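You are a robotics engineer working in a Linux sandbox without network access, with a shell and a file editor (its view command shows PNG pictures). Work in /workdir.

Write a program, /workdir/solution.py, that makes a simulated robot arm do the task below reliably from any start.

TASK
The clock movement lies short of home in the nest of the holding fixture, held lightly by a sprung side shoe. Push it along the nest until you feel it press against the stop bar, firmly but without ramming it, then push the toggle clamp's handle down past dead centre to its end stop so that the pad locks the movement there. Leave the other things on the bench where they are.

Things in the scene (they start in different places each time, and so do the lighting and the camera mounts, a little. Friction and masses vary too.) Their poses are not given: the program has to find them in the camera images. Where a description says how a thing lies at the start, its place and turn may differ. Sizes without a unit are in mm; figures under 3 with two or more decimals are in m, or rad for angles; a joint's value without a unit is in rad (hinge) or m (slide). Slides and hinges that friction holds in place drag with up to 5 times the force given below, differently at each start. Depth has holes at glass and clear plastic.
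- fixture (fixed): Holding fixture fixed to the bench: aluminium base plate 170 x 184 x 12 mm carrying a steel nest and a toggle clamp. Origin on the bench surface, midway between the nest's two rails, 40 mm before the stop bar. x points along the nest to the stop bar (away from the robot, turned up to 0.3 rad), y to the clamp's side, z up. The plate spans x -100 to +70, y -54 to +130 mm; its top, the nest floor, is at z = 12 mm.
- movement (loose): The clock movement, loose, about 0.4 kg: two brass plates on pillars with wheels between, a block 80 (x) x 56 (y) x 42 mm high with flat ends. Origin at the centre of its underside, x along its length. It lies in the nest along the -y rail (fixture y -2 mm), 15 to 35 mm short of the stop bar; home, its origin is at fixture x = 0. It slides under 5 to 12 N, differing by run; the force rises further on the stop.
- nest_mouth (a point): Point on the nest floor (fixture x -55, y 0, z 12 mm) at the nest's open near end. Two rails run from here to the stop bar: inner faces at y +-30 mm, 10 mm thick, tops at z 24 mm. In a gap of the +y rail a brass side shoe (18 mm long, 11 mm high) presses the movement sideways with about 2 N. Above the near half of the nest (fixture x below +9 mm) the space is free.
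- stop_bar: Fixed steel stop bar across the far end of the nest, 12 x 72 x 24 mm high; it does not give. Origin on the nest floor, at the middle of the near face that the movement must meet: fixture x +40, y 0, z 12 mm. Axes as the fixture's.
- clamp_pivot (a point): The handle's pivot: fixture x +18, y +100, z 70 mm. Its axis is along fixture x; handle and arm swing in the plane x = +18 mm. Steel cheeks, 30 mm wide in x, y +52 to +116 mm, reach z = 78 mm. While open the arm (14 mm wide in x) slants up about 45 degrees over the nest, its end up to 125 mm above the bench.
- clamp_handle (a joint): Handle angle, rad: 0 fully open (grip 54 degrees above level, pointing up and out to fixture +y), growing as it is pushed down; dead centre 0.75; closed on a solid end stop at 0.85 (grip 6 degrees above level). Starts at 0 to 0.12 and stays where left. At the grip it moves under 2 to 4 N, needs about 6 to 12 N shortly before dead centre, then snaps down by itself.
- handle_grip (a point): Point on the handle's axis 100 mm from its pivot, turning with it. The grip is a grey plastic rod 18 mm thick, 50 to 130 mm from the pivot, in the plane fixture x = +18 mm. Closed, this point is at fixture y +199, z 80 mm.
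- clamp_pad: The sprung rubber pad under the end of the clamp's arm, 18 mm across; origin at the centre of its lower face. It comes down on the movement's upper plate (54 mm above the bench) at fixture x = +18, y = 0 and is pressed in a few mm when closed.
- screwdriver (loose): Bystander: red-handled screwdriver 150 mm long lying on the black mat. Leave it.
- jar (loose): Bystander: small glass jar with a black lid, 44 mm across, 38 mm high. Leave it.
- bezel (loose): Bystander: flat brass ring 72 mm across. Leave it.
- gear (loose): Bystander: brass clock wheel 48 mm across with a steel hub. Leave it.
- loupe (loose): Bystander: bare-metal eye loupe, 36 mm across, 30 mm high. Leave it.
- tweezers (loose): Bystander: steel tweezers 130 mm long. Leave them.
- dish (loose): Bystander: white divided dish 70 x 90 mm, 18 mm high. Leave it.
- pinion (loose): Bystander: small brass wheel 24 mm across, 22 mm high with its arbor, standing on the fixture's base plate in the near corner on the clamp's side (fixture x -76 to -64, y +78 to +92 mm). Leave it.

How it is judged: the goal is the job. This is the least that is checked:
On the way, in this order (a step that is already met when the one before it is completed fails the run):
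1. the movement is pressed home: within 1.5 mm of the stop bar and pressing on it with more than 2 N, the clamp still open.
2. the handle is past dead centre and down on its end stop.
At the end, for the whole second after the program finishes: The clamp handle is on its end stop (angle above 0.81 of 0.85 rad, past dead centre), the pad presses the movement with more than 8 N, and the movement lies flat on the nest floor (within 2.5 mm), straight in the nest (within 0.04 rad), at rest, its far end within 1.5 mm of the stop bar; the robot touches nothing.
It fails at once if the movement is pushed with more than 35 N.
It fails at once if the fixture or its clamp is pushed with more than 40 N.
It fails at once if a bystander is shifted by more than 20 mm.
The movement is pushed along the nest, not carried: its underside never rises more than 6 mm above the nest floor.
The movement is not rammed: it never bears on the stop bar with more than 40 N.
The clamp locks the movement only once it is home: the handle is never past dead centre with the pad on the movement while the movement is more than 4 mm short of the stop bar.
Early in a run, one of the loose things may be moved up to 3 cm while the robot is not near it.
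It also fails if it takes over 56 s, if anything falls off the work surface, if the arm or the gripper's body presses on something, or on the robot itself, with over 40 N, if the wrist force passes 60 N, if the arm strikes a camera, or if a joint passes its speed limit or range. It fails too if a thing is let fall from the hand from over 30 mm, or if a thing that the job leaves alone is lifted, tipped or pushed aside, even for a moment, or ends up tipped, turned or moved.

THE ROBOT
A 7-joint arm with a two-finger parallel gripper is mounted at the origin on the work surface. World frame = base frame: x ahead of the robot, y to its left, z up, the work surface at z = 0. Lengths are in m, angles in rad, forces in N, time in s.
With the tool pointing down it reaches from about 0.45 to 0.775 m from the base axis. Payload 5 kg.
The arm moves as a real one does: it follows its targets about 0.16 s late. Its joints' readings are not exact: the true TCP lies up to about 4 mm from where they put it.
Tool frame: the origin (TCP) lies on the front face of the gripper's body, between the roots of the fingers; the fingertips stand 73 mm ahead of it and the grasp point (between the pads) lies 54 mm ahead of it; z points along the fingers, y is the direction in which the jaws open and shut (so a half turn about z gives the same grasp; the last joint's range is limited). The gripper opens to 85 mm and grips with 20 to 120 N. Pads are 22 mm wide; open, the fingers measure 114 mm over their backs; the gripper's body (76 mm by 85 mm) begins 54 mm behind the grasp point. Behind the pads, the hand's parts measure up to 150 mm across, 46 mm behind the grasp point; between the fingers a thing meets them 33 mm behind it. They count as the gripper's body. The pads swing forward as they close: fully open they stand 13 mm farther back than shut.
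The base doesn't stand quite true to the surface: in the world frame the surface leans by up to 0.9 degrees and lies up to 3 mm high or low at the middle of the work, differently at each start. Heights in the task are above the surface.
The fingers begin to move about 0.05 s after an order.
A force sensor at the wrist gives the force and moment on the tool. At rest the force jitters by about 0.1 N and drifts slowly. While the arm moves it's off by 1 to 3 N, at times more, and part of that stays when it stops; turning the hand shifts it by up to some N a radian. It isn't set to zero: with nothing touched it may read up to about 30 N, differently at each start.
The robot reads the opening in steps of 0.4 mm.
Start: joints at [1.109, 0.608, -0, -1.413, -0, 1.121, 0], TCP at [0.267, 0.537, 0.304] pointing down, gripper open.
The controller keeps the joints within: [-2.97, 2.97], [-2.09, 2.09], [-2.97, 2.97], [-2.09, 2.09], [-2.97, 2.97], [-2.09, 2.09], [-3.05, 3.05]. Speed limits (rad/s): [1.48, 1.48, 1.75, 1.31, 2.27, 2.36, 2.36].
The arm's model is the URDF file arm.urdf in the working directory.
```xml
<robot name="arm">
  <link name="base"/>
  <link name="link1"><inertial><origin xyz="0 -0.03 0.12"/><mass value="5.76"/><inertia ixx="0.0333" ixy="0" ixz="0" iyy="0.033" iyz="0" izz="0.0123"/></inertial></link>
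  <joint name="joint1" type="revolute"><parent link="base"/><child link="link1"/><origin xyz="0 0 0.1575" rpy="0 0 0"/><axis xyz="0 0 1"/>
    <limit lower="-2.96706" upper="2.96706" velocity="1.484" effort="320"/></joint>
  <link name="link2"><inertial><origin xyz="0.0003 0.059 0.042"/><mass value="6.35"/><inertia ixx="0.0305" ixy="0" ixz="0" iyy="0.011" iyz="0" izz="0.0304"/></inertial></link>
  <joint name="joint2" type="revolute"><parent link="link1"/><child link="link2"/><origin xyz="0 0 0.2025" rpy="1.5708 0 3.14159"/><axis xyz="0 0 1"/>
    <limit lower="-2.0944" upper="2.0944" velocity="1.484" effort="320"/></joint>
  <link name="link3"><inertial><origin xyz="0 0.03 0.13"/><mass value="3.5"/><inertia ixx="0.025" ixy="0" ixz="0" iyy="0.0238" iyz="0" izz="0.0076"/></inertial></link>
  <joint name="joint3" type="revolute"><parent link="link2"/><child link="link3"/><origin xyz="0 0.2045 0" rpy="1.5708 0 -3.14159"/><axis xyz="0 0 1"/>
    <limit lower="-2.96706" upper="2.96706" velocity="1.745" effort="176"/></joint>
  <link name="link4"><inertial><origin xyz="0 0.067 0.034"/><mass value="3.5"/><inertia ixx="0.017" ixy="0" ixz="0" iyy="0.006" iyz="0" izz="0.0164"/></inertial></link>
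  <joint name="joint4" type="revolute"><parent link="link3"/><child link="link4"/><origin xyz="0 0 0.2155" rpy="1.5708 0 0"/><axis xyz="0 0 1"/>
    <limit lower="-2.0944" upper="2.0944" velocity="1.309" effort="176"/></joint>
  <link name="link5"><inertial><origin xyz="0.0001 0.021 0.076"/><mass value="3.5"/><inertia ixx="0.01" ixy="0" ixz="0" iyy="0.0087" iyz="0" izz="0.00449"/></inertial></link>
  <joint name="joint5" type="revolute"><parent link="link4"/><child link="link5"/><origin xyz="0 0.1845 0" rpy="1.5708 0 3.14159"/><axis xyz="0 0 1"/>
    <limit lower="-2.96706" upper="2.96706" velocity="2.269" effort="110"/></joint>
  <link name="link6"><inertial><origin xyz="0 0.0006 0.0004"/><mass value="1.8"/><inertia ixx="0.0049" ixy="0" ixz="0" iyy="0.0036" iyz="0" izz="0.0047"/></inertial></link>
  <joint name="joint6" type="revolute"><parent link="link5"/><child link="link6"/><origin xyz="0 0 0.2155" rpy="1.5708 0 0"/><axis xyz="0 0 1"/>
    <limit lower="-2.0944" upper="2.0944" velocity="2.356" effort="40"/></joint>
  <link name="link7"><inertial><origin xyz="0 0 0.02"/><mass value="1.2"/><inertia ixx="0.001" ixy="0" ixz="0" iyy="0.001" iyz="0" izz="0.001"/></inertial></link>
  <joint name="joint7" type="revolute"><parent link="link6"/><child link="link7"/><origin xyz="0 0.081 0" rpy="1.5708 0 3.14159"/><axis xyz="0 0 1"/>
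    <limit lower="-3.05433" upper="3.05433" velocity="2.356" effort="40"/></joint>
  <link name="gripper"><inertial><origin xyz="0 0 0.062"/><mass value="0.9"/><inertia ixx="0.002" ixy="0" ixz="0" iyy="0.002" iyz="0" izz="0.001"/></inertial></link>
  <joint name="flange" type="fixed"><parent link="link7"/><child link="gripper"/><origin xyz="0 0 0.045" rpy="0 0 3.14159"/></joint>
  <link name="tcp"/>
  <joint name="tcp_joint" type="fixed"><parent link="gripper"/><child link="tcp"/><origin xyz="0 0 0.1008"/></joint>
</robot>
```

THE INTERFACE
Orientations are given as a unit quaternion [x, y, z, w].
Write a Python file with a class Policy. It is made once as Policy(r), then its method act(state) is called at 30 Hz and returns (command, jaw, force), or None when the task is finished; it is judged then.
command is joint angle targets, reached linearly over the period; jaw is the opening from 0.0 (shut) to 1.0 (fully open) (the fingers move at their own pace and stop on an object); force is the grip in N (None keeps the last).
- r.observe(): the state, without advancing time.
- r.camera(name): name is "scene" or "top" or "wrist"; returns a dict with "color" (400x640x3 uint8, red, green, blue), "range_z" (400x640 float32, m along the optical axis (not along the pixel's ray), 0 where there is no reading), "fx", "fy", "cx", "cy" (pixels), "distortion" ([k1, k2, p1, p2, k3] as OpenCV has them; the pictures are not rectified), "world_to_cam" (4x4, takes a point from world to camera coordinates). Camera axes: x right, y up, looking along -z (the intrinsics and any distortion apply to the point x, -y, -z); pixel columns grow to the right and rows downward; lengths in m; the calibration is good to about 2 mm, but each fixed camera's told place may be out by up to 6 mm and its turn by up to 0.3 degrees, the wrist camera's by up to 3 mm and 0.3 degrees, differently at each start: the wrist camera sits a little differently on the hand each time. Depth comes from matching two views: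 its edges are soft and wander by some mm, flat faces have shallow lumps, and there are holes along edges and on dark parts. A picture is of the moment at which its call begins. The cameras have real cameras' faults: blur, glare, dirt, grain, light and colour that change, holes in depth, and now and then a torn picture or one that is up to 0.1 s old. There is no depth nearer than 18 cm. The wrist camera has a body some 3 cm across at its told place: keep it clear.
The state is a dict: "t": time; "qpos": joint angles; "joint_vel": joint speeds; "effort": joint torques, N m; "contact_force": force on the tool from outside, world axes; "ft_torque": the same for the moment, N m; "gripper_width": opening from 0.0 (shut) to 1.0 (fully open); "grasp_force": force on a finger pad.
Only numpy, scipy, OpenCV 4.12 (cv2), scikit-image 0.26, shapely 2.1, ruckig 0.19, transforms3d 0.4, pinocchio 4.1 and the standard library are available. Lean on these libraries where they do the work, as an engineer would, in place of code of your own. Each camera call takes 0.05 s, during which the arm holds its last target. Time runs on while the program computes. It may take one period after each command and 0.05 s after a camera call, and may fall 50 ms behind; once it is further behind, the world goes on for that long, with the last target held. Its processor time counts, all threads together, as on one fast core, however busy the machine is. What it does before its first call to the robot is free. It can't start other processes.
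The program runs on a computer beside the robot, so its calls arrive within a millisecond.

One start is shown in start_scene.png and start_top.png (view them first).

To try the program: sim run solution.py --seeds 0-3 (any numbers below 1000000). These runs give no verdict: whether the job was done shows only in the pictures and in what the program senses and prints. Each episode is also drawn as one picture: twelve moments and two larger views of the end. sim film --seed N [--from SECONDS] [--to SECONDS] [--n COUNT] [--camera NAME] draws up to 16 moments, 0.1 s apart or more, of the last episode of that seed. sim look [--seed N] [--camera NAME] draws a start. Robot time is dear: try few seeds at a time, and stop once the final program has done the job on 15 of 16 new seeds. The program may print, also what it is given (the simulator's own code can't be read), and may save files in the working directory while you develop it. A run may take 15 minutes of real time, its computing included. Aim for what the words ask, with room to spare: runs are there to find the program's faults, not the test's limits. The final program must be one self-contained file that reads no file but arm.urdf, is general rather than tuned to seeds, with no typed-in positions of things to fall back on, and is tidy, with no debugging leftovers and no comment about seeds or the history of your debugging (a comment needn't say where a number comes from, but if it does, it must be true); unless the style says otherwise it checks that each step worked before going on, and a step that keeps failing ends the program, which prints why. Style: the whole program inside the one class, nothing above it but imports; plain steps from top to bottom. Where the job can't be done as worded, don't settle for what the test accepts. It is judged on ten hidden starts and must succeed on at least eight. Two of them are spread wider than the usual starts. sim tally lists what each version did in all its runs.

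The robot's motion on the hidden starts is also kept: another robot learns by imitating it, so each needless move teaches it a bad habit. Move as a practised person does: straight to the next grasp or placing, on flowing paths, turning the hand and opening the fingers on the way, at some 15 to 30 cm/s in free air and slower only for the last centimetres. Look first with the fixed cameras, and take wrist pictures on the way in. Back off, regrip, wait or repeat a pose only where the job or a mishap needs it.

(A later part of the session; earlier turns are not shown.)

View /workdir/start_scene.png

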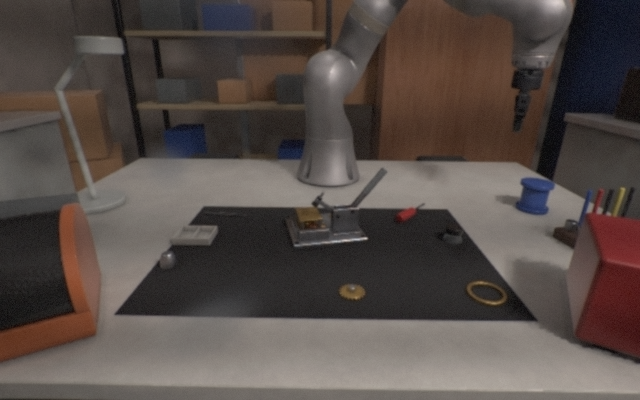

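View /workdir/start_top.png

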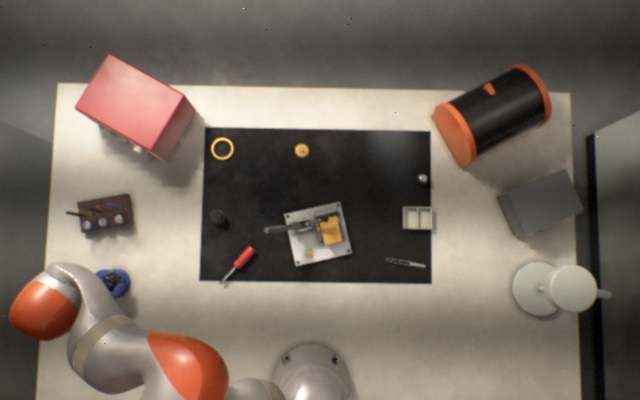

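```bash
cd /workdir; cat > solution.py <<'E'
import cv2
import numpy as np
import pinocchio as pin
from scipy.interpolate import BSpline
from scipy.optimize import least_squares
from scipy.spatial.transform import Rotation


class Policy:
    """Pushes the clock movement home and closes the toggle clamp, both with shut fingertips.

    Steps are generators that yield one command per period. A hand pose is
    (x, y, z, yaw, lean): the fingertips' place in the world, the hand's heading,
    and how far the fingertips lead the wrist along that heading.
    """

    PERIOD = 1 / 30
    CAMERA_TIME = 0.05
    TRIES = 3

    # Robot.
    TIP_AHEAD = 0.073
    TIP_HALF_X, TIP_HALF_Y = 0.011, 0.007
    WRIST_TO_TIP, SHOULDER_Z = 0.30, 0.36
    WRIST_REACH = (0.42, 0.80)
    GRIP = 40.0

    # Fixture, in its own frame. Blocks are (x from, x to, y from, y to, top).
    PLATE = (-0.100, 0.070, -0.054, 0.130, 0.012)
    BLOCKS = (PLATE,
              (-0.055, 0.040, -0.040, 0.040, 0.024),  # rails
              (0.040, 0.052, -0.036, 0.036, 0.036),   # stop bar
              (-0.065, 0.015, -0.030, 0.026, 0.054),  # movement, short of home
              (0.003, 0.033, 0.052, 0.116, 0.078),    # cheeks
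              (0.010, 0.026, 0.005, 0.180, 0.080))    # arm and handle, cut off at this height
    FLOOR_Z, MOVEMENT_TOP, MOVEMENT_Y, HOME_END_X = 0.012, 0.054, -0.002, -0.040
    PIVOT = (0.018, 0.100, 0.070)
    OPEN_SLOPE, DEAD_CENTRE, CLOSED, ROD_RADIUS = 0.95, 0.75, 0.85, 0.009

    # Way of working.
    CELL = 0.005
    HOVER_X, HOVER_Z, CLEAR_Z = -0.092, 0.125, 0.220
    PUSH_Z, PUSH_LEAN = 0.022, 0.15  # a low push, fingertips leading, cannot tip the movement
    LEVER, LEAD_IN = 0.110, -0.10    # where the handle is pressed, and the angle the stroke starts at
    STOP_WINDOW = 0.007              # a stop may be met this far from where it was seen
    CREEP = 0.005
    FIRM, BUMP, MOST = 6.0, 12.0, 26.0

    def __init__(self, r):
        self.r = r
        self.model = pin.buildModelFromUrdf("arm.urdf")
        self.data = self.model.createData()
        self.tcp = self.model.getFrameId("tcp")
        self.templates = {yaw: self.template(yaw) for yaw in np.arange(-0.6, 0.61, 0.04)}
        self.fixture = None   # pose of the fixture in the world
        self.near_end = None  # fixture x of the movement's near end
        self.steps = self.job()

    def act(self, state):
        self.state = state
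        try:
            return next(self.steps, None)
        except RuntimeError as reason:
            print(f"Stopped: {reason}.")
            return None

    # ---------------------------------------------------------------- the job

    def job(self):
        self.q = np.array(self.state["qpos"])
        self.pose = self.measured_pose()
        self.speed = 0.0

        self.find_fixture()
        yield from self.approach()
        yield from self.attempt(self.push_home)
        yield from self.attempt(self.close_clamp)
        yield from self.let_go()
        print("Done: the movement is home and the clamp is closed.")

    def attempt(self, step):
        """Runs a step; after a fault, draws back and looks afresh before trying again."""
        for _ in range(self.TRIES):
            fault = yield from step()
            if fault is None:
                return
            print(f"{step.__name__}: {fault}")
            yield from self.draw_back()
            yield from self.confirm([])
        raise RuntimeError(f"{step.__name__} failed {self.TRIES} times, last because {fault}")

    def approach(self):
        """Swings round to above the nest's mouth, taking wrist pictures on the way in."""
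        hover = self.hover()
        above = self.at(self.HOVER_X, 0.02, self.CLEAR_Z - 0.01, self.PUSH_LEAN)
        midway = (self.pose + above) / 2
        radius = (np.hypot(*self.pose[:2]) + np.hypot(*above[:2])) / 2
        midway[:2] *= radius / np.hypot(*midway[:2])
        views = []
        fault = yield from self.glide([(midway, 0.30), (above, 0.28), (hover, 0.18)],
                                      picture_at=(0.09, 0.05, 0.01), views=views)
        if fault:
            raise RuntimeError(fault)
        yield from self.confirm(views)

    def push_home(self):
        """Drops in behind the movement and slides it along the nest until it bears on the stop bar."""
        def tips(x, z=self.PUSH_Z):
            return self.at(x - self.TIP_HALF_X, self.MOVEMENT_Y, z, self.PUSH_LEAN)

        start = self.near_end - 0.006
        route = [(self.pose - [0, 0, 0.02, 0, 0], 0.18), (tips(start - 0.008, 0.08), 0.18),
                 (tips(start - 0.008, 0.04), 0.12), (tips(start - 0.008), 0.05), (tips(start), 0.03)]
        fault = yield from self.glide(route)
        if fault:
            return fault
        return (yield from self.stroke(lambda s: tips(start + s), self.HOME_END_X - start, 0.03))

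    def close_clamp(self):
        """Goes over to the handle and follows its arc down, through dead centre, to the end stop."""
        def tips(s):
            slope = self.OPEN_SLOPE - self.LEAD_IN - s / self.LEVER
            along, across = np.array([[np.cos(slope), np.sin(slope)], [-np.sin(slope), np.cos(slope)]])
            y, z = self.PIVOT[1:] + self.LEVER * along + self.ROD_RADIUS * across
            return self.at(self.PIVOT[0], y - self.TIP_HALF_Y, z)

        x, y, z = self.fixture.actInv(self.pose[:3])
        back = min(x, self.HOME_END_X - self.TIP_HALF_X - 0.015)
        route = [(self.at(back, y, z, self.PUSH_LEAN), 0.08),
                 (self.at(back, y, max(z, 0.07), self.PUSH_LEAN), 0.25),
                 (self.at(-0.035, 0.045, 0.16), 0.28),
                 (tips(0) + 40 * (tips(0) - tips(0.001)), 0.16), (tips(0), 0.07)]
        fault = yield from self.glide(route)
        if fault:
            return fault
        return (yield from self.stroke(tips, (self.CLOSED - self.LEAD_IN) * self.LEVER, 0.07))

    def let_go(self):
        """Lifts clear of the handle."""
        fault = yield from self.glide([(self.pose + [0, 0, 0.025, 0, 0], 0.20),
                                       (self.pose + [0, 0, 0.05, 0, 0], 0.0)])
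        if fault:
            raise RuntimeError(fault)
        yield from self.hold(0.2)

    def draw_back(self):
        """Returns to above the nest's mouth, passing over the clamp if the hand is on its side."""
        x, y, z = self.fixture.actInv(self.pose[:3])
        if y < self.PIVOT[1] / 2:
            route = [(self.at(x - 0.012, y, z, self.PUSH_LEAN), 0.05),
                     (self.at(x - 0.012, y, self.HOVER_Z, self.PUSH_LEAN), 0.20)]
        else:
            route = [(self.at(x, y - 0.015, self.CLEAR_Z), 0.10),
                     (self.at(self.HOVER_X, y, self.CLEAR_Z), 0.25),
                     (self.at(self.HOVER_X, self.MOVEMENT_Y, self.CLEAR_Z), 0.25)]
        fault = yield from self.glide(route + [(self.hover(), 0.0)])
        if fault:
            raise RuntimeError(f"{fault} while drawing back")

    # ---------------------------------------------------------------- seeing

    def template(self, yaw):
        """Height map of the fixture turned by yaw, with its origin in the middle cell."""
        cells = np.arange(-40, 41) * self.CELL
        points = np.stack(np.meshgrid(cells, cells, indexing="ij"), axis=-1)
        x, y = np.moveaxis(points @ pin.rpy.rpyToMatrix(0, 0, yaw)[:2, :2], -1, 0)
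        heights = np.zeros(x.shape, np.float32)
        for x0, x1, y0, y1, top in self.BLOCKS:
            heights[(x > x0) & (x < x1) & (y > y0) & (y < y1)] = top
        return cv2.GaussianBlur(heights, (3, 3), 0)

    def cloud(self, name, stride):
        """World points of every stride-th pixel of a new depth picture."""
        cam = self.r.camera(name)
        depth = cam["range_z"][::stride, ::stride]
        rows, cols = np.nonzero(depth > 0)
        if len(rows) == 0:
            return np.empty((0, 3))
        matrix = np.array([[cam["fx"], 0, cam["cx"]], [0, cam["fy"], cam["cy"]], [0, 0, 1]])
        pixels = np.c_[cols, rows][:, None] * float(stride)
        x, y = cv2.undistortPoints(pixels, matrix, np.asarray(cam["distortion"]))[:, 0].T
        points = np.c_[x, -y, -np.ones(len(x))] * depth[rows, cols, None]
        to_world = np.linalg.inv(cam["world_to_cam"])
        return points @ to_world[:3, :3].T + to_world[:3, 3]

    def find_fixture(self):
        """Finds the fixture roughly, by its shape in the top camera's height map of the work area."""
        xs, ys = np.arange(0.2, 1.0, self.CELL), np.arange(-0.5, 0.5, self.CELL)
        for _ in range(self.TRIES):
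            points = self.cloud("top", 1)
            cell = np.rint((points[:, :2] - [xs[0], ys[0]]) / self.CELL).astype(int)
            inside = np.all((cell >= 0) & (cell < [len(xs), len(ys)]), axis=1)
            if not inside.any():
                continue
            index, z = cell[inside] @ [len(ys), 1], points[inside, 2]
            bench = np.median(z)
            total = np.bincount(index, np.clip(z - bench, -0.01, self.BLOCKS[-1][4]), len(xs) * len(ys))
            heights = total / np.maximum(np.bincount(index, minlength=len(total)), 1)
            heights = heights.reshape(len(xs), len(ys)).astype(np.float32)
            matches = []
            for yaw, template in self.templates.items():
                _, score, _, (j, i) = cv2.minMaxLoc(cv2.matchTemplate(heights, template, cv2.TM_CCOEFF_NORMED))
                matches.append((score, xs[i + len(template) // 2], ys[j + len(template) // 2], yaw))
            score, x, y, yaw = max(matches)
            if score > 0.65:
                self.fixture = pin.SE3(pin.rpy.rpyToMatrix(0, 0, yaw), np.array([x, y, bench]))
                return
        raise RuntimeError("the top camera does not show the fixture")

    def wrist_view(self):
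        """Measures (fixture x, y, z, roll, pitch, yaw, movement's near end), or None from a poor picture."""
        near, _, right, left, _ = self.PLATE
        points = (self.cloud("wrist", 2) - self.fixture.translation) @ self.fixture.rotation
        x, y, _ = points.T
        points = points[(x > near - 0.035) & (x < 0) & (y > right - 0.035) & (y < left + 0.035)]

        # The plate's top gives height and tilt.
        x, y, z = points.T
        floor = points[(x > near + 0.015) & (y > right + 0.02) & (y < left - 0.02) & (z < 0.04)][::4]
        if len(floor) < 200:
            return None
        basis = np.c_[floor[:, :2], np.ones(len(floor))]
        plane = np.array([0, 0, np.percentile(floor[:, 2], 35)])
        for tolerance in (0.004, 0.002, 0.0012):
            flat = np.abs(basis @ plane - floor[:, 2]) < tolerance
            plane = np.linalg.lstsq(basis[flat], floor[flat, 2], rcond=None)[0]
        height = z - points[:, :2] @ plane[:2] - plane[2] + self.FLOOR_Z

        # Points halfway up the plate's edge give place and turn.
        def placed(flat_points, shift):
            return ((flat_points - shift[:2]) @ pin.rpy.rpyToMatrix(0, 0, shift[2])[:2, :2]).T

        def outside(shift):
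            x, y = placed(rim, shift)
            return np.maximum(near - x, np.maximum(right - y, y - left))

        rim = points[np.abs(height - self.FLOOR_Z / 2) < 0.0025, :2]
        if len(rim) < 80:
            return None
        shift = np.zeros(3)
        for scale in (0.005, 0.001):
            shift = least_squares(outside, shift, loss="cauchy", f_scale=scale, x_scale=[1, 1, 10], max_nfev=12).x
        x, y = placed(rim[np.abs(outside(shift)) < 0.002], shift)
        on_front = np.count_nonzero(x < near + 0.002)
        if len(x) < 0.4 * len(rim) or min(on_front, len(x) - on_front) < 25:
            return None

        # The movement's upper plate gives its near end.
        x, y = placed(points[np.abs(height - self.MOVEMENT_TOP) < 0.003, :2], shift)
        x = x[np.abs(y - self.MOVEMENT_Y) < 0.02]
        if len(x) < 200:
            return None
        found = self.fixture * pin.SE3(pin.rpy.rpyToMatrix(plane[1], -plane[0], 0), np.zeros(3))
        found = found * pin.SE3(pin.rpy.rpyToMatrix(0, 0, shift[2]), np.r_[shift[:2], plane[2] - self.FLOOR_Z])
        return np.r_[found.translation, pin.rpy.matrixToRpy(found.rotation), np.percentile(x, 0.5)]

    def confirm(self, views):
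        """Adopts the mean of wrist views that agree; if none do, stands still and takes more."""
        tolerance = [0.003, 0.003, 0.002, 0.02, 0.02, 0.02, 0.003]
        for _ in range(2 * self.TRIES):
            good = [view for view in views if view is not None]
            groups = [[b for b in good if np.all(np.abs(a - b) < tolerance)] for a in good]
            group = max(groups, key=len, default=[])
            if len(group) >= 2:
                mean = np.mean(group, axis=0)
                self.fixture = pin.SE3(pin.rpy.rpyToMatrix(mean[3:6]), mean[:3])
                self.near_end = mean[6]
                return
            yield from self.hold(0.2)
            views.append(self.wrist_view())
        raise RuntimeError("the wrist pictures give no steady view of the fixture and the movement")

    # ---------------------------------------------------------------- moving

    def at(self, x, y, z, lean=0.0):
        """Hand pose with the fingertips at a point of the fixture, heading along the nest."""
        yaw = pin.rpy.matrixToRpy(self.fixture.rotation)[2]
        return np.r_[self.fixture.act(np.array([x, y, z])), yaw, lean]

    def hover(self):
        return self.at(self.HOVER_X, self.MOVEMENT_Y, self.HOVER_Z, self.PUSH_LEAN)

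    def measured_pose(self):
        pin.framesForwardKinematics(self.model, self.data, np.array(self.state["qpos"]))
        hand = self.data.oMf[self.tcp]
        _, pitch, yaw = pin.rpy.matrixToRpy(hand.rotation)
        return np.r_[hand.act(np.array([0, 0, self.TIP_AHEAD])), yaw, -pitch]

    def force(self):
        return np.array(self.state["contact_force"])

    def command(self, pose):
        """Command for a hand pose; the lean gives way where the wrist would be out of reach."""
        self.pose = pose
        wrist_height = pose[2] + self.WRIST_TO_TIP - self.SHOULDER_Z
        nearest, farthest = np.sqrt(np.square(self.WRIST_REACH) - wrist_height ** 2)
        radius = np.hypot(*pose[:2])
        lean = np.clip(pose[4], (radius - farthest) / self.WRIST_TO_TIP, (radius - nearest) / self.WRIST_TO_TIP)
        turn = Rotation.from_euler("ZYX", [pose[3], -lean, np.pi]).as_matrix()
        goal = pin.SE3(turn, pose[:3] - self.TIP_AHEAD * turn[:, 2])
        used = [0, 1, 3, 4, 5, 6]  # the third joint stays still, which keeps the elbow up
        q = self.q.copy()
        for _ in range(4):
            pin.framesForwardKinematics(self.model, self.data, q)
            error = pin.log(self.data.oMf[self.tcp].actInv(goal)).vector
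            jacobian = pin.computeFrameJacobian(self.model, self.data, q, self.tcp)[:, used]
            q[used] += np.linalg.solve(jacobian.T @ jacobian + 1e-5 * np.eye(6), jacobian.T @ error)
        if np.linalg.norm(error) > 0.002 or np.any(np.abs(q) > self.model.upperPositionLimit - 0.01):
            raise RuntimeError("the next pose is out of the arm's reach")
        self.q = q
        return q, 0.0, self.GRIP

    def hold(self, seconds):
        self.speed = 0.0
        for _ in range(round(seconds / self.PERIOD)):
            yield self.command(self.pose)

    def glide(self, route, picture_at=(), views=None):
        """Follows a spline guided by (pose, speed) points through free air; returns a fault or None.

        A wrist view is added to views at each of the distances picture_at from the end.
        """
        guides = np.array([np.r_[self.pose, route[0][1]]] + [np.r_[pose, speed] for pose, speed in route])
        degree = min(3, len(guides) - 1)
        knots = np.r_[np.zeros(degree), np.linspace(0, 1, len(guides) - degree + 1), np.ones(degree)]
        path = BSpline(knots, guides, degree)(np.linspace(0, 1, 300))
        way = np.r_[0, np.cumsum(np.linalg.norm(np.diff(path[:, :3], axis=0), axis=1))]
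        picture_at, forces = list(picture_at), []
        s, owed = 0.0, 0.0
        while s < way[-1]:
            # The time lost to a picture is made up half before it and half after it.
            picture = bool(picture_at) and way[-1] - s < picture_at[0]
            dt = self.PERIOD + owed + picture * self.CAMERA_TIME / 2
            owed = picture * self.CAMERA_TIME / 2
            braking = np.sqrt(path[-1, 5] ** 2 + 2 * 0.6 * (way[-1] - s))
            self.speed = max(min(self.speed + 0.7 * dt, np.interp(s, way, path[:, 5]), braking), 0.015)
            s += self.speed * dt
            yield self.command(np.array([np.interp(s, way, column) for column in path.T[:5]]))
            if picture:
                picture_at.pop(0)
                views.append(self.wrist_view())

            # Any load the move began under has gone within the first few readings.
            forces.append(self.force())
            self.tare = np.median(forces[-12:], axis=0)
            if len(forces) > 15 and np.linalg.norm(forces[-1] - self.tare) > self.BUMP:
                yield from self.give_way()
                return "the hand met something on the way"
        return None

    def give_way(self):
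        """Stops at once, by aiming at where the hand is now."""
        self.speed = 0.0
        yield self.command(np.r_[self.measured_pose()[:3], self.pose[3:]])

    def stroke(self, path, length, speed):
        """Pushes along path(s) until a solid stop is felt near s = length; returns a fault or None.

        The stop shows as a rise of the force over the drag of the thing being pushed.
        """
        slow_from = length - self.STOP_WINDOW
        s, pushes, drag = 0.0, [], np.inf
        while s < length + self.STOP_WINDOW + 0.003:
            self.speed = min(speed, np.sqrt(self.CREEP ** 2 + 2 * 0.08 * max(slow_from - s, 0)))
            s += self.speed * self.PERIOD
            yield self.command(path(s))
            direction = (path(s + 0.001) - path(s))[:3]
            load = self.force() - self.tare
            pushes.append(-load @ direction / np.linalg.norm(direction))
            if s > slow_from:
                drag = min(drag, np.median(pushes[-5:]))
                if pushes[-1] > drag + self.FIRM:
                    yield from self.hold(0.2)
                    return None
            if np.linalg.norm(load) > self.MOST:
                yield from self.give_way()
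                return f"it jammed {1000 * (length - s):.0f} mm short of the stop"
        return "no stop was felt"
E
cat > mk.sh <<'E'
cp solution.py dev.py; cat >> dev.py <<'F'

import pickle, os, time
Base=Policy
class Policy(Base):
    def __init__(s,r):
        super().__init__(r); s.log=[]; s.ph=''
    def wrist_view(s):
        v=super().wrist_view(); print('view',round(s.state['t'],2),None if v is None else np.round(v*1e3,1).tolist()); return v
    def stroke(s,path,length,*a,**k):
        s.ph='stroke'; f=yield from super().stroke(path,length,*a,**k); s.ph=''
        d=(path(length+.001)-path(length))[:3]*1e3
        print('stroke t',round(s.state['t'],2),f,'meas',round((s.measured_pose()-path(length))[:3]@d*1e3,1),'cmd',round((s.pose-path(length))[:3]@d*1e3,1),'F',np.round(s.fixture.rotation.T@(s.force()-s.tare),1)); return f
    def act(s,st):
        c=super().act(st)
        if s.fixture is not None:
            s.log.append((st['t'],s.ph,s.fixture.actInv(s.measured_pose()[:3]),s.fixture.actInv(s.pose[:3]),s.fixture.rotation.T@(s.force()-getattr(s,'tare',0)),st['qpos'],s.measured_pose()))
        if c is None:
            n=len(os.listdir('/workdir/L')); pickle.dump(s.log,open(f'/workdir/L/{n}.pkl','wb')); print('log',n)
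        return c
F
E
cat > lg.py <<'E'
import pickle,sys,numpy as np
np.set_printoptions(precision=1,suppress=True)
for t,ph,m,c,f,q,w in pickle.load(open(f'L/{sys.argv[1]}.pkl','rb')):
    if float(sys.argv[2])<t<float(sys.argv[3]): print(f'{t:.2f}',ph[:1],m*1e3,c*1e3,f)
E
mkdir -p L; sh mk.sh; sim run dev.py --seeds 0; python3 lg.py 0 3 99
```

```text
seed 0: ran (14.7 s)
  peaks (forces smoothed over 0.04 s; joint_speed as a share of its limit): {'wrist_N': 26.64, 'joint_speed': 0.52}
  printed:
    view 2.58 [538.8, -162.8, 4.4, 10.2, -0.3, -291.2, -56.6]
    view 2.77 [537.9, -162.8, 4.7, 9.4, -2.6, -293.2, -55.6]
    view 2.95 [538.3, -161.9, 4.7, 8.6, -1.3, -289.6, -56.0]
    stroke t 6.93 None meas 3.2 cmd 4.3 F [-14.7   0.4  15. ]
    stroke t 12.5 None meas 2.3 cmd 3.1 F [-6.3  2.3 25.3]
    Done: the movement is home and the clamp is closed.
    log 0
seed 0 drawn, picture: /workdir/pics/film_13_0.png
1 run
3.03  [-86.    5.8 135.2] [-84.5  -2.4 112.1] [0. 0. 0.]
3.07  [-85.7   3.  131.5] [-84.2  -2.4 106.1] [-0.6  0.7  0.2]
3.10  [-85.3   1.2 127.8] [-83.8  -2.4 100.1] [-0.2  0.7  1.4]
3.13  [-84.9  -0.1 123.8] [-83.3  -2.3  94.2] [-0.5 -0.1  0.5]
3.17  [-84.6  -0.9 119.1] [-82.7  -2.2  88.3] [-0.5  0.1 -0. ]
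3.20  [-84.3  -1.4 114.1] [-82.2  -2.2  82.5] [-0.3 -0.1  0.1]
3.23  [-84.   -1.8 108.7] [-81.8  -2.1  76.8] [ 0.6  0.2 -0.2]
3.27  [-83.6  -2.  103.2] [-81.5  -2.1  71.2] [0.  0.6 0.6]
3.30  [-83.1  -2.1  97.5] [-81.3  -2.   65.8] [-0.   0.2 -0.5]
3.33  [-82.7  -2.1  91.8] [-81.2  -2.   60.6] [ 0.3  0.2 -0.8]
3.37  [-82.3  -2.1  86.1] [-81.1  -2.   55.6] [-0.1 -0.4 -0.3]
3.40  [-81.9  -2.1  80.5] [-81.1  -2.   50.9] [-0.6 -0.1  0.3]
3.43  [-81.6  -2.1  74.9] [-81.1  -2.   46.6] [-0.2  0.7  0.4]
3.47  [-81.4  -2.1  69.6] [-81.1  -2.   42.5] [-0.2  0.7 -0.5]
3.50  [-81.3  -2.   64.3] [-81.   -2.   38.7] [ 0.4  1.3 -1.2]
3.53  [-81.1  -2.   59.3] [-81.   -2.   35.2] [ 0.6  1.  -1.8]
3.57  [-81.1  -2.   54.6] [-80.8  -2.   32.1] [ 0.2 -0.6 -0.4]
3.60  [-81.   -2.   50.1] [-80.4  -2.   29.4] [-0.8  0.3 -1.3]
3.63  [-81.   -2.   45.9] [-79.8  -2.   27. ] [-0.7 -0.2 -1.5]
3.67  [-81.  -2.  42.] [-78.9  -2.   25. ] [-0.4 -0.  -0.3]
3.70  [-80.8  -2.   38.3] [-77.7  -2.   23.6] [-0.1 -0.2  0.3]
3.73  [-80.6  -2.   35.1] [-76.4  -2.   22.7] [-0.1  0.  -0.1]
3.77  [-80.2  -2.   32.2] [-75.1  -2.   22.2] [ 0.1 -0.2  0.3]
3.80  [-79.6  -2.   29.6] [-73.9  -2.   22. ] [ 0.2 -0.2  0.3]
3.83  [-78.8  -2.   27.5] [-73.1  -2.   22. ] [0.3 0.  0.2]
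3.87 s [-77.9  -2.   25.9] [-72.1  -2.   22. ] [ 0.1  0.3 -0.1]
3.90 s [-76.8  -2.   24.7] [-71.1  -2.   22. ] [ 0.3 -0.1 -0.5]
3.93 s [-75.8  -2.   23.8] [-70.1  -2.   22. ] [-0.5  0.4 -0.3]
3.97 s [-74.8  -2.   23.2] [-69.1  -2.   22. ] [-0.2  0.1  0.2]
4.00 s [-73.8  -2.   22.8] [-68.1  -2.   22. ] [-0.7  0.4  0.4]
4.03 s [-72.7  -2.   22.5] [-67.1  -2.   22. ] [-0.5  0.4  1. ]
4.07 s [-71.7  -2.   22.3] [-66.1  -2.   22. ] [-0.   0.2  1.4]
4.10 s [-70.7  -2.   22.2] [-65.1  -2.   22. ] [0.2 0.1 0.7]
4.13 s [-69.7  -2.   22.1] [-64.1  -2.   22. ] [ 0.5 -0.8  0.7]
4.17 s [-68.7  -2.   22.1] [-63.1  -2.   22. ] [ 0.1 -0.3  0.7]
4.20 s [-67.7  -2.   22.1] [-62.1  -2.   22. ] [0.4 0.1 1.1]
4.23 s [-66.7  -2.   22. ] [-61.2  -2.   22. ] [-3.8 -0.1  1.9]
4.27 s [-65.8  -2.   22. ] [-60.4  -2.   22. ] [-2.2 -0.1  2.6]
4.30 s [-64.9  -2.   22. ] [-59.8  -2.   22. ] [-2.1  0.1  2.7]
4.33 s [-63.9  -2.   22. ] [-59.2  -2.   22. ] [-2.6  0.1  2.5]
4.37 s [-63.  -2.  22.] [-58.7  -2.   22. ] [-2.7  0.1  2.2]
4.40 s [-62.1  -2.   22. ] [-58.3  -2.   22. ] [-2.8  0.1  2.6]
4.43 s [-61.3  -2.   22. ] [-58.  -2.  22.] [-2.6  0.2  2.6]
4.47 s [-60.6  -2.   22. ] [-57.8  -2.   22. ] [-2.2  0.4  2.3]
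4.50 s [-60.  -2.  22.] [-57.7  -2.   22. ] [-2.   0.2  2.7]
4.53 s [-59.5  -2.   22. ] [-57.5  -2.   22. ] [-2.1  0.4  2.7]
4.57 s [-59.  -2.  22.] [-57.3  -2.   22. ] [-2.   0.2  2.7]
4.60 s [-58.7  -2.   22. ] [-57.2  -2.   22. ] [-2.1  0.3  2.9]
4.63 s [-58.4  -2.   22. ] [-57.  -2.  22.] [-2.3  0.3  2.9]
4.67 s [-58.1  -2.   22. ] [-56.8  -2.   22. ] [-2.4 -0.2  2.7]
4.70 s [-57.9  -2.   22. ] [-56.7  -2.   22. ] [-2.6 -0.   3.1]
4.73 s [-57.7  -2.   22. ] [-56.5  -2.   22. ] [-2.3  0.   3.2]
4.77 s [-57.5  -2.   22. ] [-56.3  -2.   22. ] [-2.6 -0.2  2.9]
4.80 s [-57.3  -2.   22. ] [-56.2  -2.   22. ] [-2.5  0.1  2.8]
4.83 s [-57.2  -2.   22. ] [-56.  -2.  22.] [-2.5  0.1  2.9]
4.87 s [-57.  -2.  22.] [-55.8  -2.   22. ] [-2.4 -0.1  3.1]
4.90 s [-56.8  -2.   22. ] [-55.7  -2.   22. ] [-2.4  0.1  3. ]
4.93 s [-56.6  -2.   22. ] [-55.5  -2.   22. ] [-2.4  0.4  2.9]
4.97 s [-56.5  -2.   22. ] [-55.3  -2.   22. ] [-2.4  0.2  2.9]
5.00 s [-56.3  -2.   22. ] [-55.2  -2.   22. ] [-2.5  0.   3. ]
5.03 s [-56.1  -2.   22. ] [-55.  -2.  22.] [-2.5  0.1  2.7]
5.07 s [-56.  -2.  22.] [-54.8  -2.   22. ] [-2.4 -0.1  2.7]
5.10 s [-55.8  -2.   22. ] [-54.7  -2.   22. ] [-2.7  0.   2.7]
5.13 s [-55.6  -2.   22. ] [-54.5  -2.   22. ] [-2.8 -0.1  2.7]
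5.17 s [-55.5  -2.   22. ] [-54.3  -2.   22. ] [-2.6 -0.5  2.7]
5.20 s [-55.3  -2.   22. ] [-54.2  -2.   22. ] [-2.6 -0.3  2.8]
5.23 s [-55.1  -2.   22. ] [-54.  -2.  22.] [-2.4 -0.2  3.1]
5.27 s [-55.  -2.  22.] [-53.8  -2.   22. ] [-2.3 -0.2  3.1]
5.30 s [-54.8  -2.   22. ] [-53.7  -2.   22. ] [-2.3  0.   2.8]
5.33 s [-54.6  -2.   22. ] [-53.5  -2.   22. ] [-2.5  0.   2.9]
5.37 s [-54.5  -2.   22. ] [-53.3  -2.   22. ] [-2.5  0.1  3.1]
5.40 s [-54.3  -2.   22. ] [-53.2  -2.   22. ] [-2.7  0.3  2.7]
5.43 s [-54.1  -2.   22. ] [-53.  -2.  22.] [-2.5  0.1  2.8]
5.47 s [-54.  -2.  22.] [-52.8  -2.   22. ] [-2.6  0.   3.2]
5.50 s [-53.8  -2.   22. ] [-52.7  -2.   22. ] [-2.6 -0.2  2.9]
5.53 s [-53.6  -2.   22. ] [-52.5  -2.   22. ] [-2.3 -0.1  3. ]
5.57 s [-53.5  -2.   22. ] [-52.3  -2.   22. ] [-2.5 -0.2  3. ]
5.60 s [-53.3  -2.   22. ] [-52.2  -2.   22. ] [-2.6 -0.1  3.1]
5.63 s [-53.1  -2.   22. ] [-52.  -2.  22.] [-2.8  0.1  3.1]
5.67 s [-53.  -2.  22.] [-51.8  -2.   22. ] [-2.3  0.1  3.3]
5.70 s [-52.8  -2.   22. ] [-51.7  -2.   22. ] [-2.5 -0.   2.9]
5.73 s [-52.6  -2.   22. ] [-51.5  -2.   22. ] [-2.1 -0.1  3.4]
5.77 s [-52.5  -2.   22. ] [-51.3  -2.   22. ] [-2.3 -0.   3.1]
5.80 s [-52.3  -2.   22. ] [-51.2  -2.   22. ] [-2.3  0.1  3. ]
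5.83 s [-52.1  -2.   22. ] [-51.  -2.  22.] [-2.3  0.1  2.8]
5.87 s [-52.  -2.  22.] [-50.8  -2.   22. ] [-2.3  0.1  3.1]
5.90 s [-51.8  -2.   22. ] [-50.7  -2.   22. ] [-2.3 -0.1  3.2]
5.93 s [-51.6  -2.   22. ] [-50.5  -2.   22. ] [-2.2  0.3  3.1]
5.97 s [-51.5  -2.   22. ] [-50.3  -2.   22. ] [-2.1  0.   3.3]
6.00 s [-51.3  -2.   22. ] [-50.2  -2.   22. ] [-2.1  0.4  3.1]
6.03 s [-51.1  -2.   22. ] [-50.  -2.  22.] [-2.3  0.2  3.1]
6.07 s [-51.  -2.  22.] [-49.8  -2.   22. ] [-2.5  0.4  3.2]
6.10 s [-50.8  -2.   22. ] [-49.7  -2.   22. ] [-2.4  0.5  3. ]
6.13 s [-50.6  -2.   22. ] [-49.5  -2.   22. ] [-2.6  0.2  2.8]
6.17 s [-50.5  -2.   22. ] [-49.3  -2.   22. ] [-2.6  0.2  3.1]
6.20 s [-50.3  -2.   22. ] [-49.2  -2.   22. ] [-2.4  0.3  3.1]
6.23 s [-50.1  -2.   22. ] [-49.  -2.  22.] [-2.5  0.   3. ]
6.27 s [-50.  -2.  22.] [-48.8  -2.   22. ] [-2.5 -0.1  2.8]
6.30 s [-49.8  -2.   22. ] [-48.7  -2.   22. ] [-2.5  0.   2.9]
6.33 s [-49.6  -2.   22. ] [-48.5  -2.   22. ] [-2.5  0.1  3.1]
6.37 s [-49.5  -2.   22. ] [-48.3  -2.   22. ] [-2.4  0.2  2.9]
6.40 s [-49.3  -2.   22. ] [-48.2  -2.   22. ] [-2.3  0.2  2.8]
6.43 s [-49.1  -2.   22. ] [-48.  -2.  22.] [-2.5  0.2  2.9]
6.47 s [-49.  -2.  22.] [-47.8  -2.   22. ] [-2.5  0.1  3.1]
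6.50 s [-48.8  -2.   22. ] [-47.7  -2.   22. ] [-2.6  0.2  3. ]
6.53 s [-48.6  -2.   22. ] [-47.5  -2.   22. ] [-2.5 -0.   3.1]
6.57 s [-48.5  -2.   22. ] [-47.3  -2.   22. ] [-2.5 -0.1  2.9]
6.60 s [-48.3  -2.   22. ] [-47.2  -2.   22. ] [-2.4  0.1  3. ]
6.63 s [-48.2  -2.   22. ] [-47.  -2.  22.] [-4.1  0.3  4. ]
6.67 s [-48.1  -2.   21.9] [-46.8  -2.   22. ] [-5.3  0.3  5.3]
6.70 s [-48.   -2.   21.9] [-46.7  -2.   22. ] [-6.8  0.4  7. ]
6.73 s [-48.   -2.   21.9] [-46.7  -2.   22. ] [-8.5  0.3  8.5]
6.77 s [-47.9  -2.   21.9] [-46.7  -2.   22. ] [-10.2   0.3  10. ]
6.80 s [-47.9  -2.   21.9] [-46.7  -2.   22. ] [-11.9   0.3  11.7]
6.83 s [-47.8  -2.   21.8] [-46.7  -2.   22. ] [-13.1   0.3  13. ]
6.87 s [-47.8  -2.   21.8] [-46.7  -2.   22. ] [-13.8   0.4  13.8]
6.90 s [-47.8  -2.   21.8] [-46.7  -2.   22. ] [-14.4   0.3  14.7]
6.93  [-47.8  -2.   21.8] [-47.5  -2.   22. ] [-14.7   0.4  15. ]
6.97  [-47.8  -2.   21.8] [-49.   -2.   22.1] [0. 0. 0.]
7.00  [-47.8  -2.   21.8] [-51.3  -2.   22.5] [ 0.3  0.1 -0.1]
7.03  [-47.9  -2.   21.8] [-53.9  -2.   23.4] [ 3.4 -0.4 -2.6]
7.07  [-48.2  -2.   21.9] [-56.3  -1.9  24.9] [ 7.5 -0.1 -7.4]
7.10  [-48.6  -2.   22.1] [-58.5  -1.8  26.9] [ 12.3   0.5 -11.4]
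7.13  [-49.7  -2.   22.4] [-60.3  -1.7  29.6] [ 8.6  0.3 -8.3]
7.17  [-51.3  -2.   23. ] [-61.7  -1.5  32.8] [ 5.7  0.8 -5. ]
7.20  [-53.3  -1.9  23.9] [-62.7  -1.1  36.4] [ 2.7 -0.2 -3.7]
7.23  [-55.2  -1.9  25.3] [-63.4  -0.7  40.5] [-0.  -0.  -1.8]
7.27  [-57.1  -1.8  27.2] [-63.7  -0.1  45.1] [-0.2 -0.3 -1.5]
7.30  [-58.8  -1.6  29.5] [-63.7   0.7  50. ] [ 0.3 -0.9 -1.5]
7.33  [-60.2  -1.4  32.3] [-63.4   1.6  55.3] [ 0.5 -1.  -1.3]
7.37  [-61.3  -1.1  35.7] [-62.8   2.8  61. ] [ 0.1 -0.2 -0.4]
7.40  [-62.1  -0.6  39.4] [-61.9   4.2  67.1] [-0.6 -0.1  0.3]
7.43  [-62.5  -0.1  43.6] [-60.7   6.   73.5] [-0.9  0.1 -0.2]
7.47  [-62.7   0.7  48.2] [-59.4   8.1  80.1] [-1.2  0.2 -0.2]
7.50  [-62.6   1.6  53.2] [-57.7  10.5  87. ] [-0.6 -0.2  0.4]
7.53  [-62.2   2.7  58.6] [-55.8  13.3  94. ] [-0.   0.1 -0.1]
7.57  [-61.5   4.1  64.3] [-53.7  16.5 101.1] [ 0.1 -0.1 -0.6]
7.60  [-60.5   5.7  70.4] [-51.2  20.  108.2] [-0.1 -0.3 -0.4]
7.63  [-59.2   7.7  76.7] [-48.5  23.8 115.2] [-0.5 -0.7 -0.1]
7.67  [-57.7   9.9  83.2] [-45.5  27.9 122. ] [-1.  -0.6 -0.5]
7.70  [-55.9  12.6  89.9] [-42.2  32.3 128.7] [-0.1  0.1 -0.5]
7.73  [-53.8  15.5  96.7] [-38.7  37.  135. ] [-0.5  0.4  0.9]
7.77  [-51.4  18.7 103.5] [-35.   41.8 141. ] [-0.4 -0.1  1. ]
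7.80  [-48.8  22.3 110.3] [-31.   46.8 146.6] [0.7 0.4 1.1]
7.83  [-45.9  26.2 117. ] [-26.9  51.8 151.8] [0.8 0.5 1.1]
7.87  [-42.8  30.3 123.5] [-22.7  57.  156.5] [ 0.9 -0.1  1.7]
7.90  [-39.4  34.7 129.9] [-18.4  62.2 160.8] [0.2 0.9 1.9]
7.93  [-35.8  39.3 135.9] [-14.2  67.4 164.5] [-0.4  1.7  1.5]
7.97  [-32.1  44.  141.7] [-10.1  72.7 167.8] [ 0.6 -0.1  0.7]
8.00  [-28.2  48.9 147. ] [ -6.1  78.  170.7] [-0.  -1.   0.2]
8.03  [-24.1  53.9 151.9] [ -2.4  83.3 173. ] [ 0.8 -1.  -0.4]
8.07  [-20.1  59.  156.5] [  1.1  88.5 174.8] [-0.3  0.6  0.1]
8.10  [-16.1  64.2 160.5] [  4.2  93.7 176.2] [ 0.7 -0.3  0.7]
8.13  [-12.1  69.4 164.1] [  7.   98.8 177.1] [ 0.2 -0.8 -0. ]
8.17  [ -8.3  74.6 167.2] [  9.4 103.7 177.6] [-0.5 -0.4  0.2]
8.20  [ -4.6  79.8 169.9] [ 11.5 108.4 177.7] [-0.5  0.4  0.1]
8.23  [ -1.2  85.  172.1] [ 13.2 112.9 177.5] [0.6 0.2 0.5]
8.27  [  1.9  90.1 173.8] [ 14.6 117.1 177. ] [ 1.4  0.4 -0.7]
8.30  [  4.8  95.2 175.1] [ 15.6 121.1 176.3] [ 1.7  0.1 -0.1]
8.33  [  7.3 100.1 175.9] [ 16.5 124.8 175.5] [ 1.4 -1.1  0.5]
8.37  [  9.5 104.9 176.4] [ 17.1 128.1 174.5] [ 0.3 -0.8 -0.4]
8.40  [ 11.4 109.4 176.6] [ 17.5 131.2 173.5] [0.3 0.2 0.4]
8.43  [ 13.  113.7 176.4] [ 17.8 134.1 172.4] [-0.3 -0.4 -0.6]
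8.47  [ 14.2 117.8 176. ] [ 17.9 136.7 171.4] [-0.3  0.1 -0.9]
8.50  [ 15.3 121.6 175.3] [ 18.  139.  170.3] [ 0.1  0.8 -0.6]
8.53  [ 16.1 125.2 174.6] [ 18.  139.9 169.9] [-0.2  1.1 -1.2]
8.57 s [ 16.7 128.5 173.7] [ 18.  142.  168.9] [ 0.4  0.1 -1.2]
8.60 s [ 17.1 131.5 172.8] [ 18.  144.1 167.8] [ 0.3  0.1 -1.3]
8.63 s [ 17.4 134.1 172. ] [ 18.  146.2 166.7] [ 0.2 -0.7 -1.4]
8.67 s [ 17.6 136.4 171.1] [ 18.  148.2 165.6] [-0.3 -0.5 -1.2]
8.70 s [ 17.8 138.6 170.2] [ 18.  150.2 164.4] [-0.4 -0.7 -0.1]
8.73 s [ 17.9 140.7 169.3] [ 18.  152.2 163.1] [0.3 0.3 0. ]
8.77 s [ 17.9 142.8 168.3] [ 18.  154.2 161.9] [ 0.6  0.2 -0.8]
8.80 s [ 18.  144.8 167.2] [ 18.  156.1 160.5] [-0.1  0.2 -0.9]
8.83 s [ 18.  146.9 166.1] [ 18.  158.  159.2] [-0.8  0.  -1.1]
8.87 s [ 18.  148.9 165. ] [ 18.  159.9 157.8] [-1.  -0.2 -1.1]
8.90 s [ 18.  150.9 163.8] [ 18.  161.8 156.3] [-0.4 -2.8  1.3]
8.93 s [ 18.1 152.6 162.6] [ 18.  163.6 154.9] [-2.7 -6.3  6.4]
8.97 s [ 18.1 154.4 161.4] [ 18.  165.4 153.3] [-2.5 -6.9  7.9]
9.00 s [ 18.1 156.4 160.1] [ 18.  167.1 151.8] [-2.1 -5.   6.6]
9.03 s [ 18.1 158.3 158.7] [ 18.  168.8 150.2] [-1.9 -4.9  7.3]
9.07 s [ 18.1 160.2 157.3] [ 18.  170.5 148.6] [-2.7 -5.4  7.9]
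9.10 s [ 18.1 162.  155.9] [ 18.  172.2 146.9] [-2.8 -4.8  8.2]
9.13 s [ 18.1 163.9 154.4] [ 18.  173.8 145.2] [-1.8 -4.   7.9]
9.17 s [ 18.1 165.7 152.9] [ 18.  175.3 143.5] [-1.7 -3.2  7.1]
9.20 s [ 18.1 167.4 151.3] [ 18.  176.9 141.7] [-0.7 -5.5  5.8]
9.23 s [ 18.2 169.1 149.7] [ 18.  178.4 139.9] [-1.6 -4.4  7.1]
9.27 s [ 18.2 170.7 148.1] [ 18.  179.9 138.1] [-0.9 -3.8  7.8]
9.30 s [ 18.2 172.4 146.4] [ 18.  181.3 136.2] [-1.5 -3.6  6.8]
9.33 s [ 18.2 174.  144.7] [ 18.  182.7 134.4] [-1.  -2.9  6.9]
9.37 s [ 18.2 175.6 143. ] [ 18.  184.  132.4] [-1.4 -2.6  7.7]
9.40 s [ 18.2 177.2 141.2] [ 18.  185.3 130.5] [-2.4 -3.   8.9]
9.43 s [ 18.2 178.7 139.4] [ 18.  186.6 128.5] [-2.  -1.9  8.8]
9.47 s [ 18.2 180.2 137.6] [ 18.  187.8 126.5] [-1.4 -2.5  8.2]
9.50 s [ 18.2 181.6 135.7] [ 18.  189.  124.5] [-2.  -1.7  8.3]
9.53 s [ 18.2 183.  133.8] [ 18.  190.1 122.5] [-1.4 -1.3  8.2]
9.57 s [ 18.2 184.4 131.9] [ 18.  191.1 120.5] [-1.5 -1.4  8.8]
9.60 s [ 18.2 185.7 130. ] [ 18.  192.1 118.6] [-0.8 -1.3  9.7]
9.63 s [ 18.2 186.9 128. ] [ 18.  193.  116.8] [-0.9 -0.8  8.8]
9.67 s [ 18.2 188.1 126. ] [ 18.  193.8 115. ] [-1.5 -1.   9.4]
9.70 s [ 18.2 189.3 124.1] [ 18.  194.5 113.3] [-1.7  0.   9.3]
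9.73 s [ 18.2 190.4 122.2] [ 18.  195.2 111.6] [-1.9  0.1  9.9]
9.77 s [ 18.2 191.4 120.3] [ 18.  195.8 110.1] [-2.5  0.7 10.7]
9.80 s [ 18.2 192.4 118.4] [ 18.  196.4 108.6] [-2.3  0.8 11.1]
9.83 s [ 18.2 193.3 116.7] [ 18.  196.9 107.2] [-2.3  1.2 11.4]
9.87 s [ 18.2 194.1 114.9] [ 18.  197.4 105.9] [-2.7  1.1 11.1]
9.90 s [ 18.2 194.8 113.3] [ 18.  197.8 104.6] [-3.1  1.5 11.1]
9.93 s [ 18.2 195.5 111.7] [ 18.  198.2 103.5] [-3.   1.8 11.1]
9.97 s [ 18.2 196.1 110.2] [ 18.  198.5 102.4] [-3.4  1.6 10.6]
10.00 s [ 18.2 196.7 108.7] [ 18.  198.8 101.4] [-2.6  2.4 10.5]
10.03 s [ 18.2 197.2 107.4] [ 18.  199.1 100.5] [-2.6  3.2 10. ]
10.07 s [ 18.2 197.7 106.1] [ 18.  199.3  99.7] [-2.4  2.9 10.2]
10.10 s [ 18.2 198.1 104.9] [ 18.  199.5  99. ] [-1.9  2.9 10.6]
10.13 s [ 18.2 198.5 103.7] [ 18.  199.7  98.3] [-1.9  3.2  9.6]
10.17 s [ 18.2 198.9 102.7] [ 18.  199.8  97.8] [-2.5  3.4  9.9]
10.20 s [ 18.2 199.2 101.7] [ 18.  199.9  97.4] [-2.4  3.1  9.5]
10.23 s [ 18.2 199.4 100.9] [ 18. 200.  97.] [-2.7  3.1  9.6]
10.27 s [ 18.2 199.6 100.1] [ 18.  200.1  96.8] [-2.4  2.7  9.2]
10.30 s [ 18.2 199.8  99.4] [ 18.  200.1  96.6] [-1.8  2.8  9.5]
10.33 s [ 18.2 200.   98.8] [ 18.  200.2  96.4] [-1.7  3.   9. ]
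10.37 s [ 18.2 200.2  98.3] [ 18.  200.2  96.3] [-1.9  2.8  9. ]
10.40 s [ 18.2 200.3  97.9] [ 18.  200.2  96.1] [-2.2  3.3  9.2]
10.43 s [ 18.2 200.4  97.6] [ 18.  200.3  95.9] [-1.8  3.3  9. ]
10.47 s [ 18.2 200.4  97.3] [ 18.  200.3  95.8] [-1.8  3.6  9. ]
10.50 s [ 18.2 200.5  97. ] [ 18.  200.4  95.6] [-2.   3.3  9.2]
10.53 s [ 18.2 200.5  96.8] [ 18.  200.4  95.5] [-2.   3.3  9. ]
10.57 s [ 18.2 200.6  96.6] [ 18.  200.4  95.3] [-2.1  3.1  8.9]
10.60 s [ 18.2 200.6  96.4] [ 18.  200.5  95.1] [-1.9  3.3  9.1]
10.63 s [ 18.2 200.7  96.3] [ 18.  200.5  95. ] [-1.8  3.1  9. ]
10.67 s [ 18.2 200.7  96.1] [ 18.  200.5  94.8] [-1.7  3.2  9.1]
10.70 s [ 18.2 200.8  95.9] [ 18.  200.6  94.6] [-1.7  3.3  9.1]
10.73 s [ 18.2 200.8  95.8] [ 18.  200.6  94.5] [-1.9  3.2  8.9]
10.77 s [ 18.2 200.8  95.6] [ 18.  200.7  94.3] [-2.2  3.2  9. ]
10.80 s [ 18.2 200.9  95.4] [ 18.  200.7  94.2] [-2.2  3.1  8.9]
10.83 s [ 18.2 200.9  95.3] [ 18.  200.7  94. ] [-2.1  3.2  8.8]
10.87 s [ 18.2 201.   95.1] [ 18.  200.8  93.8] [-2.2  3.3  8.9]
10.90 s [ 18.2 201.   94.9] [ 18.  200.8  93.7] [-1.9  3.4  8.8]
10.93 s [ 18.2 201.   94.8] [ 18.  200.8  93.5] [-1.9  3.3  8.5]
10.97 s [ 18.2 201.1  94.6] [ 18.  200.9  93.3] [-2.   3.6  8.5]
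11.00 s [ 18.2 201.1  94.4] [ 18.  200.9  93.2] [-1.8  3.5  8.3]
11.03 s [ 18.2 201.2  94.3] [ 18.  200.9  93. ] [-1.9  3.4  8.5]
11.07 s [ 18.2 201.2  94.1] [ 18.  201.   92.8] [-1.9  3.6  8.3]
11.10 s [ 18.2 201.2  93.9] [ 18.  201.   92.7] [-1.9  3.2  8.2]
11.13 s [ 18.2 201.3  93.8] [ 18.  201.   92.5] [-2.   3.2  8.3]
11.17 s [ 18.2 201.3  93.6] [ 18.  201.1  92.4] [-2.4  3.5  8.1]
11.20 s [ 18.2 201.3  93.5] [ 18.  201.1  92.2] [-2.3  3.6  8. ]
11.23 s [ 18.2 201.4  93.3] [ 18.  201.1  92. ] [-2.2  3.7  8.1]
11.27 s [ 18.2 201.4  93.1] [ 18.  201.2  91.9] [-2.3  3.4  8.2]
11.30 s [ 18.2 201.4  93. ] [ 18.  201.2  91.7] [-2.2  3.2  8.1]
11.33 s [ 18.2 201.5  92.8] [ 18.  201.2  91.5] [-2.3  3.3  8. ]
11.37 s [ 18.2 201.5  92.6] [ 18.  201.3  91.4] [-2.3  3.3  8. ]
11.40 s [ 18.2 201.6  92.5] [ 18.  201.3  91.2] [-2.2  3.4  8. ]
11.43 s [ 18.2 201.6  92.3] [ 18.  201.3  91. ] [-2.1  3.5  7.6]
11.47 s [ 18.2 201.6  92.1] [ 18.  201.4  90.9] [-2.2  3.4  7.5]
11.50 s [ 18.2 201.7  92. ] [ 18.  201.4  90.7] [-2.1  3.5  7.3]
11.53 s [ 18.2 201.7  91.8] [ 18.  201.4  90.6] [-2.1  3.5  7.9]
11.57 s [ 18.2 201.7  91.6] [ 18.  201.5  90.4] [-2.2  3.7  7.8]
11.60 s [ 18.2 201.8  91.5] [ 18.  201.5  90.2] [-2.2  3.6  7.8]
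11.63 s [ 18.2 201.8  91.3] [ 18.  201.5  90.1] [-2.1  3.5  8.2]
11.67 s [ 18.2 201.8  91.1] [ 18.  201.6  89.9] [-2.   3.5  8. ]
11.70 s [ 18.2 201.9  91. ] [ 18.  201.6  89.7] [-2.   3.5  7.8]
11.73 s [ 18.2 201.9  90.8] [ 18.  201.6  89.6] [-1.6  3.6  7.8]
11.77 s [ 18.2 201.9  90.7] [ 18.  201.6  89.4] [-1.9  3.5  7.8]
11.80 s [ 18.2 201.9  90.5] [ 18.  201.7  89.2] [-1.8  3.8  7.8]
11.83 s [ 18.2 202.   90.3] [ 18.  201.7  89.1] [-1.9  3.6  7.6]
11.87 s [ 18.2 202.   90.2] [ 18.  201.7  88.9] [-2.1  3.6  7.7]
11.90 s [ 18.2 202.   90. ] [ 18.  201.8  88.7] [-1.5  3.7  7.5]
11.93 s [ 18.2 202.1  89.8] [ 18.  201.8  88.6] [-1.3  3.8  7.6]
11.97 s [ 18.2 202.1  89.7] [ 18.  201.8  88.4] [-1.6  3.9  7.4]
12.00 s [ 18.2 202.1  89.5] [ 18.  201.8  88.2] [-1.5  3.7  7.3]
12.03 s [ 18.1 202.2  89.3] [ 18.  201.9  88.1] [-1.6  3.5  7.2]
12.07 s [ 18.2 202.2  89.2] [ 18.  201.9  87.9] [-1.5  3.7  7.3]
12.10 s [ 18.1 202.2  89. ] [ 18.  201.9  87.8] [-1.7  3.8  7.2]
12.13 s [ 18.2 202.2  88.8] [ 18.  202.   87.6] [-1.6  3.8  7.2]
12.17 s [ 18.1 202.3  88.7] [ 18.  202.   87.4] [-1.7  3.8  7.2]
12.20 s [ 18.1 202.3  88.5] [ 18.  202.   87.3] [-1.6  3.8  7.5]
12.23 s [ 18.1 202.3  88.3] [ 18.  202.   87.1] [-1.9  4.1  8.8]
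12.27 s [ 18.2 202.4  88.2] [ 18.  202.1  86.9] [-2.8  3.8 11.9]
12.30 s [ 18.2 202.4  88.1] [ 18.  202.1  86.9] [-3.6  3.7 14.7]
12.33 s [ 18.2 202.4  88. ] [ 18.  202.1  86.9] [-4.1  3.5 17.8]
12.37 s [ 18.2 202.5  88. ] [ 18.  202.1  86.9] [-4.8  3.1 20.3]
12.40 s [ 18.2 202.5  87.9] [ 18.  202.1  86.9] [-5.7  2.7 22.5]
12.43 s [ 18.3 202.5  87.9] [ 18.  202.1  86.9] [-6.   2.5 23.9]
12.47 s [ 18.3 202.5  87.8] [ 18.  202.1  86.9] [-6.3  2.4 24.8]
12.50  [ 18.3 202.5  87.8] [ 18.  202.1  87.7] [-6.3  2.3 25.3]
12.53  [ 18.3 202.5  87.8] [ 18.  202.1  89.3] [0. 0. 0.]
12.57  [ 18.3 202.5  87.8] [ 18.  202.1  91.6] [ 0.   0.  -0.3]
12.60  [ 18.2 202.5  88. ] [ 18.  202.1  94.7] [ 0.9  0.1 -4.3]
12.63  [ 18.2 202.5  88.3] [ 18.  202.2  98.6] [  2.4  -0.1 -12.7]
12.67  [ 18.1 202.4  88.9] [ 18.  202.2 103.3] [  4.7  -2.1 -22.3]
12.70  [ 18.  202.2  90.1] [ 18.  202.3 108.7] [  3.9  -3.2 -17.6]
12.73  [ 17.9 202.1  92.1] [ 18.  202.3 114.1] [  2.9  -2.9 -11.9]
12.77  [ 17.9 202.1  94.8] [ 18.  202.4 118.8] [ 1.3 -1.4 -6.2]
12.80  [ 17.9 202.1  98.3] [ 18.1 202.4 122.8] [ 0.1 -0.1 -0.3]
12.83  [ 17.9 202.2 102.4] [ 18.1 202.4 126. ] [-0.1 -0.4  0.5]
12.87  [ 18.  202.2 106.8] [ 18.1 202.5 128.6] [ 0.2 -0.4  0. ]
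12.90  [ 18.1 202.3 111.2] [ 18.1 202.5 130.6] [ 0.3 -0.2 -0.1]
12.93  [ 18.1 202.4 115.4] [ 18.1 202.5 132.2] [ 0.8 -0.3  0.8]
12.97  [ 18.2 202.4 119.2] [ 18.1 202.5 133.4] [1.2 0.1 2. ]
13.00  [ 18.2 202.4 122.6] [ 18.1 202.5 134.3] [ 0.8 -0.4  1.3]
13.03  [ 18.2 202.5 125.5] [ 18.1 202.5 135. ] [ 0.5 -0.   1.5]
13.07  [ 18.2 202.5 127.9] [ 18.1 202.5 135.5] [0.6 0.9 1. ]
13.10  [ 18.2 202.5 129.8] [ 18.1 202.5 136. ] [0.1 0.8 0.2]
13.13  [ 18.2 202.5 131.4] [ 18.1 202.5 136.5] [-0.1 -0.1  0.5]
13.17  [ 18.2 202.5 132.7] [ 18.1 202.5 136.9] [-0.3  0.   0.1]
13.20  [ 18.2 202.5 133.7] [ 18.1 202.5 136.9] [-0.2  0.  -0.1]
13.23  [ 18.1 202.5 134.6] [ 18.1 202.5 136.9] [-0.1  0.1 -0.8]
13.27  [ 18.1 202.5 135.3] [ 18.1 202.5 136.9] [-0.6  0.  -0.7]
13.30  [ 18.1 202.5 135.8] [ 18.1 202.5 136.9] [ 0.2 -0.3 -0.9]
13.33  [ 18.1 202.5 136.2] [ 18.1 202.5 136.9] [-0.3 -0.2 -0.6]
13.37  [ 18.1 202.5 136.4] [ 18.1 202.5 136.9] [-0.3 -0.1 -0.7]
13.40  [ 18.1 202.5 136.6] [ 18.1 202.5 136.9] [-0.3 -0.2 -0.7]
```

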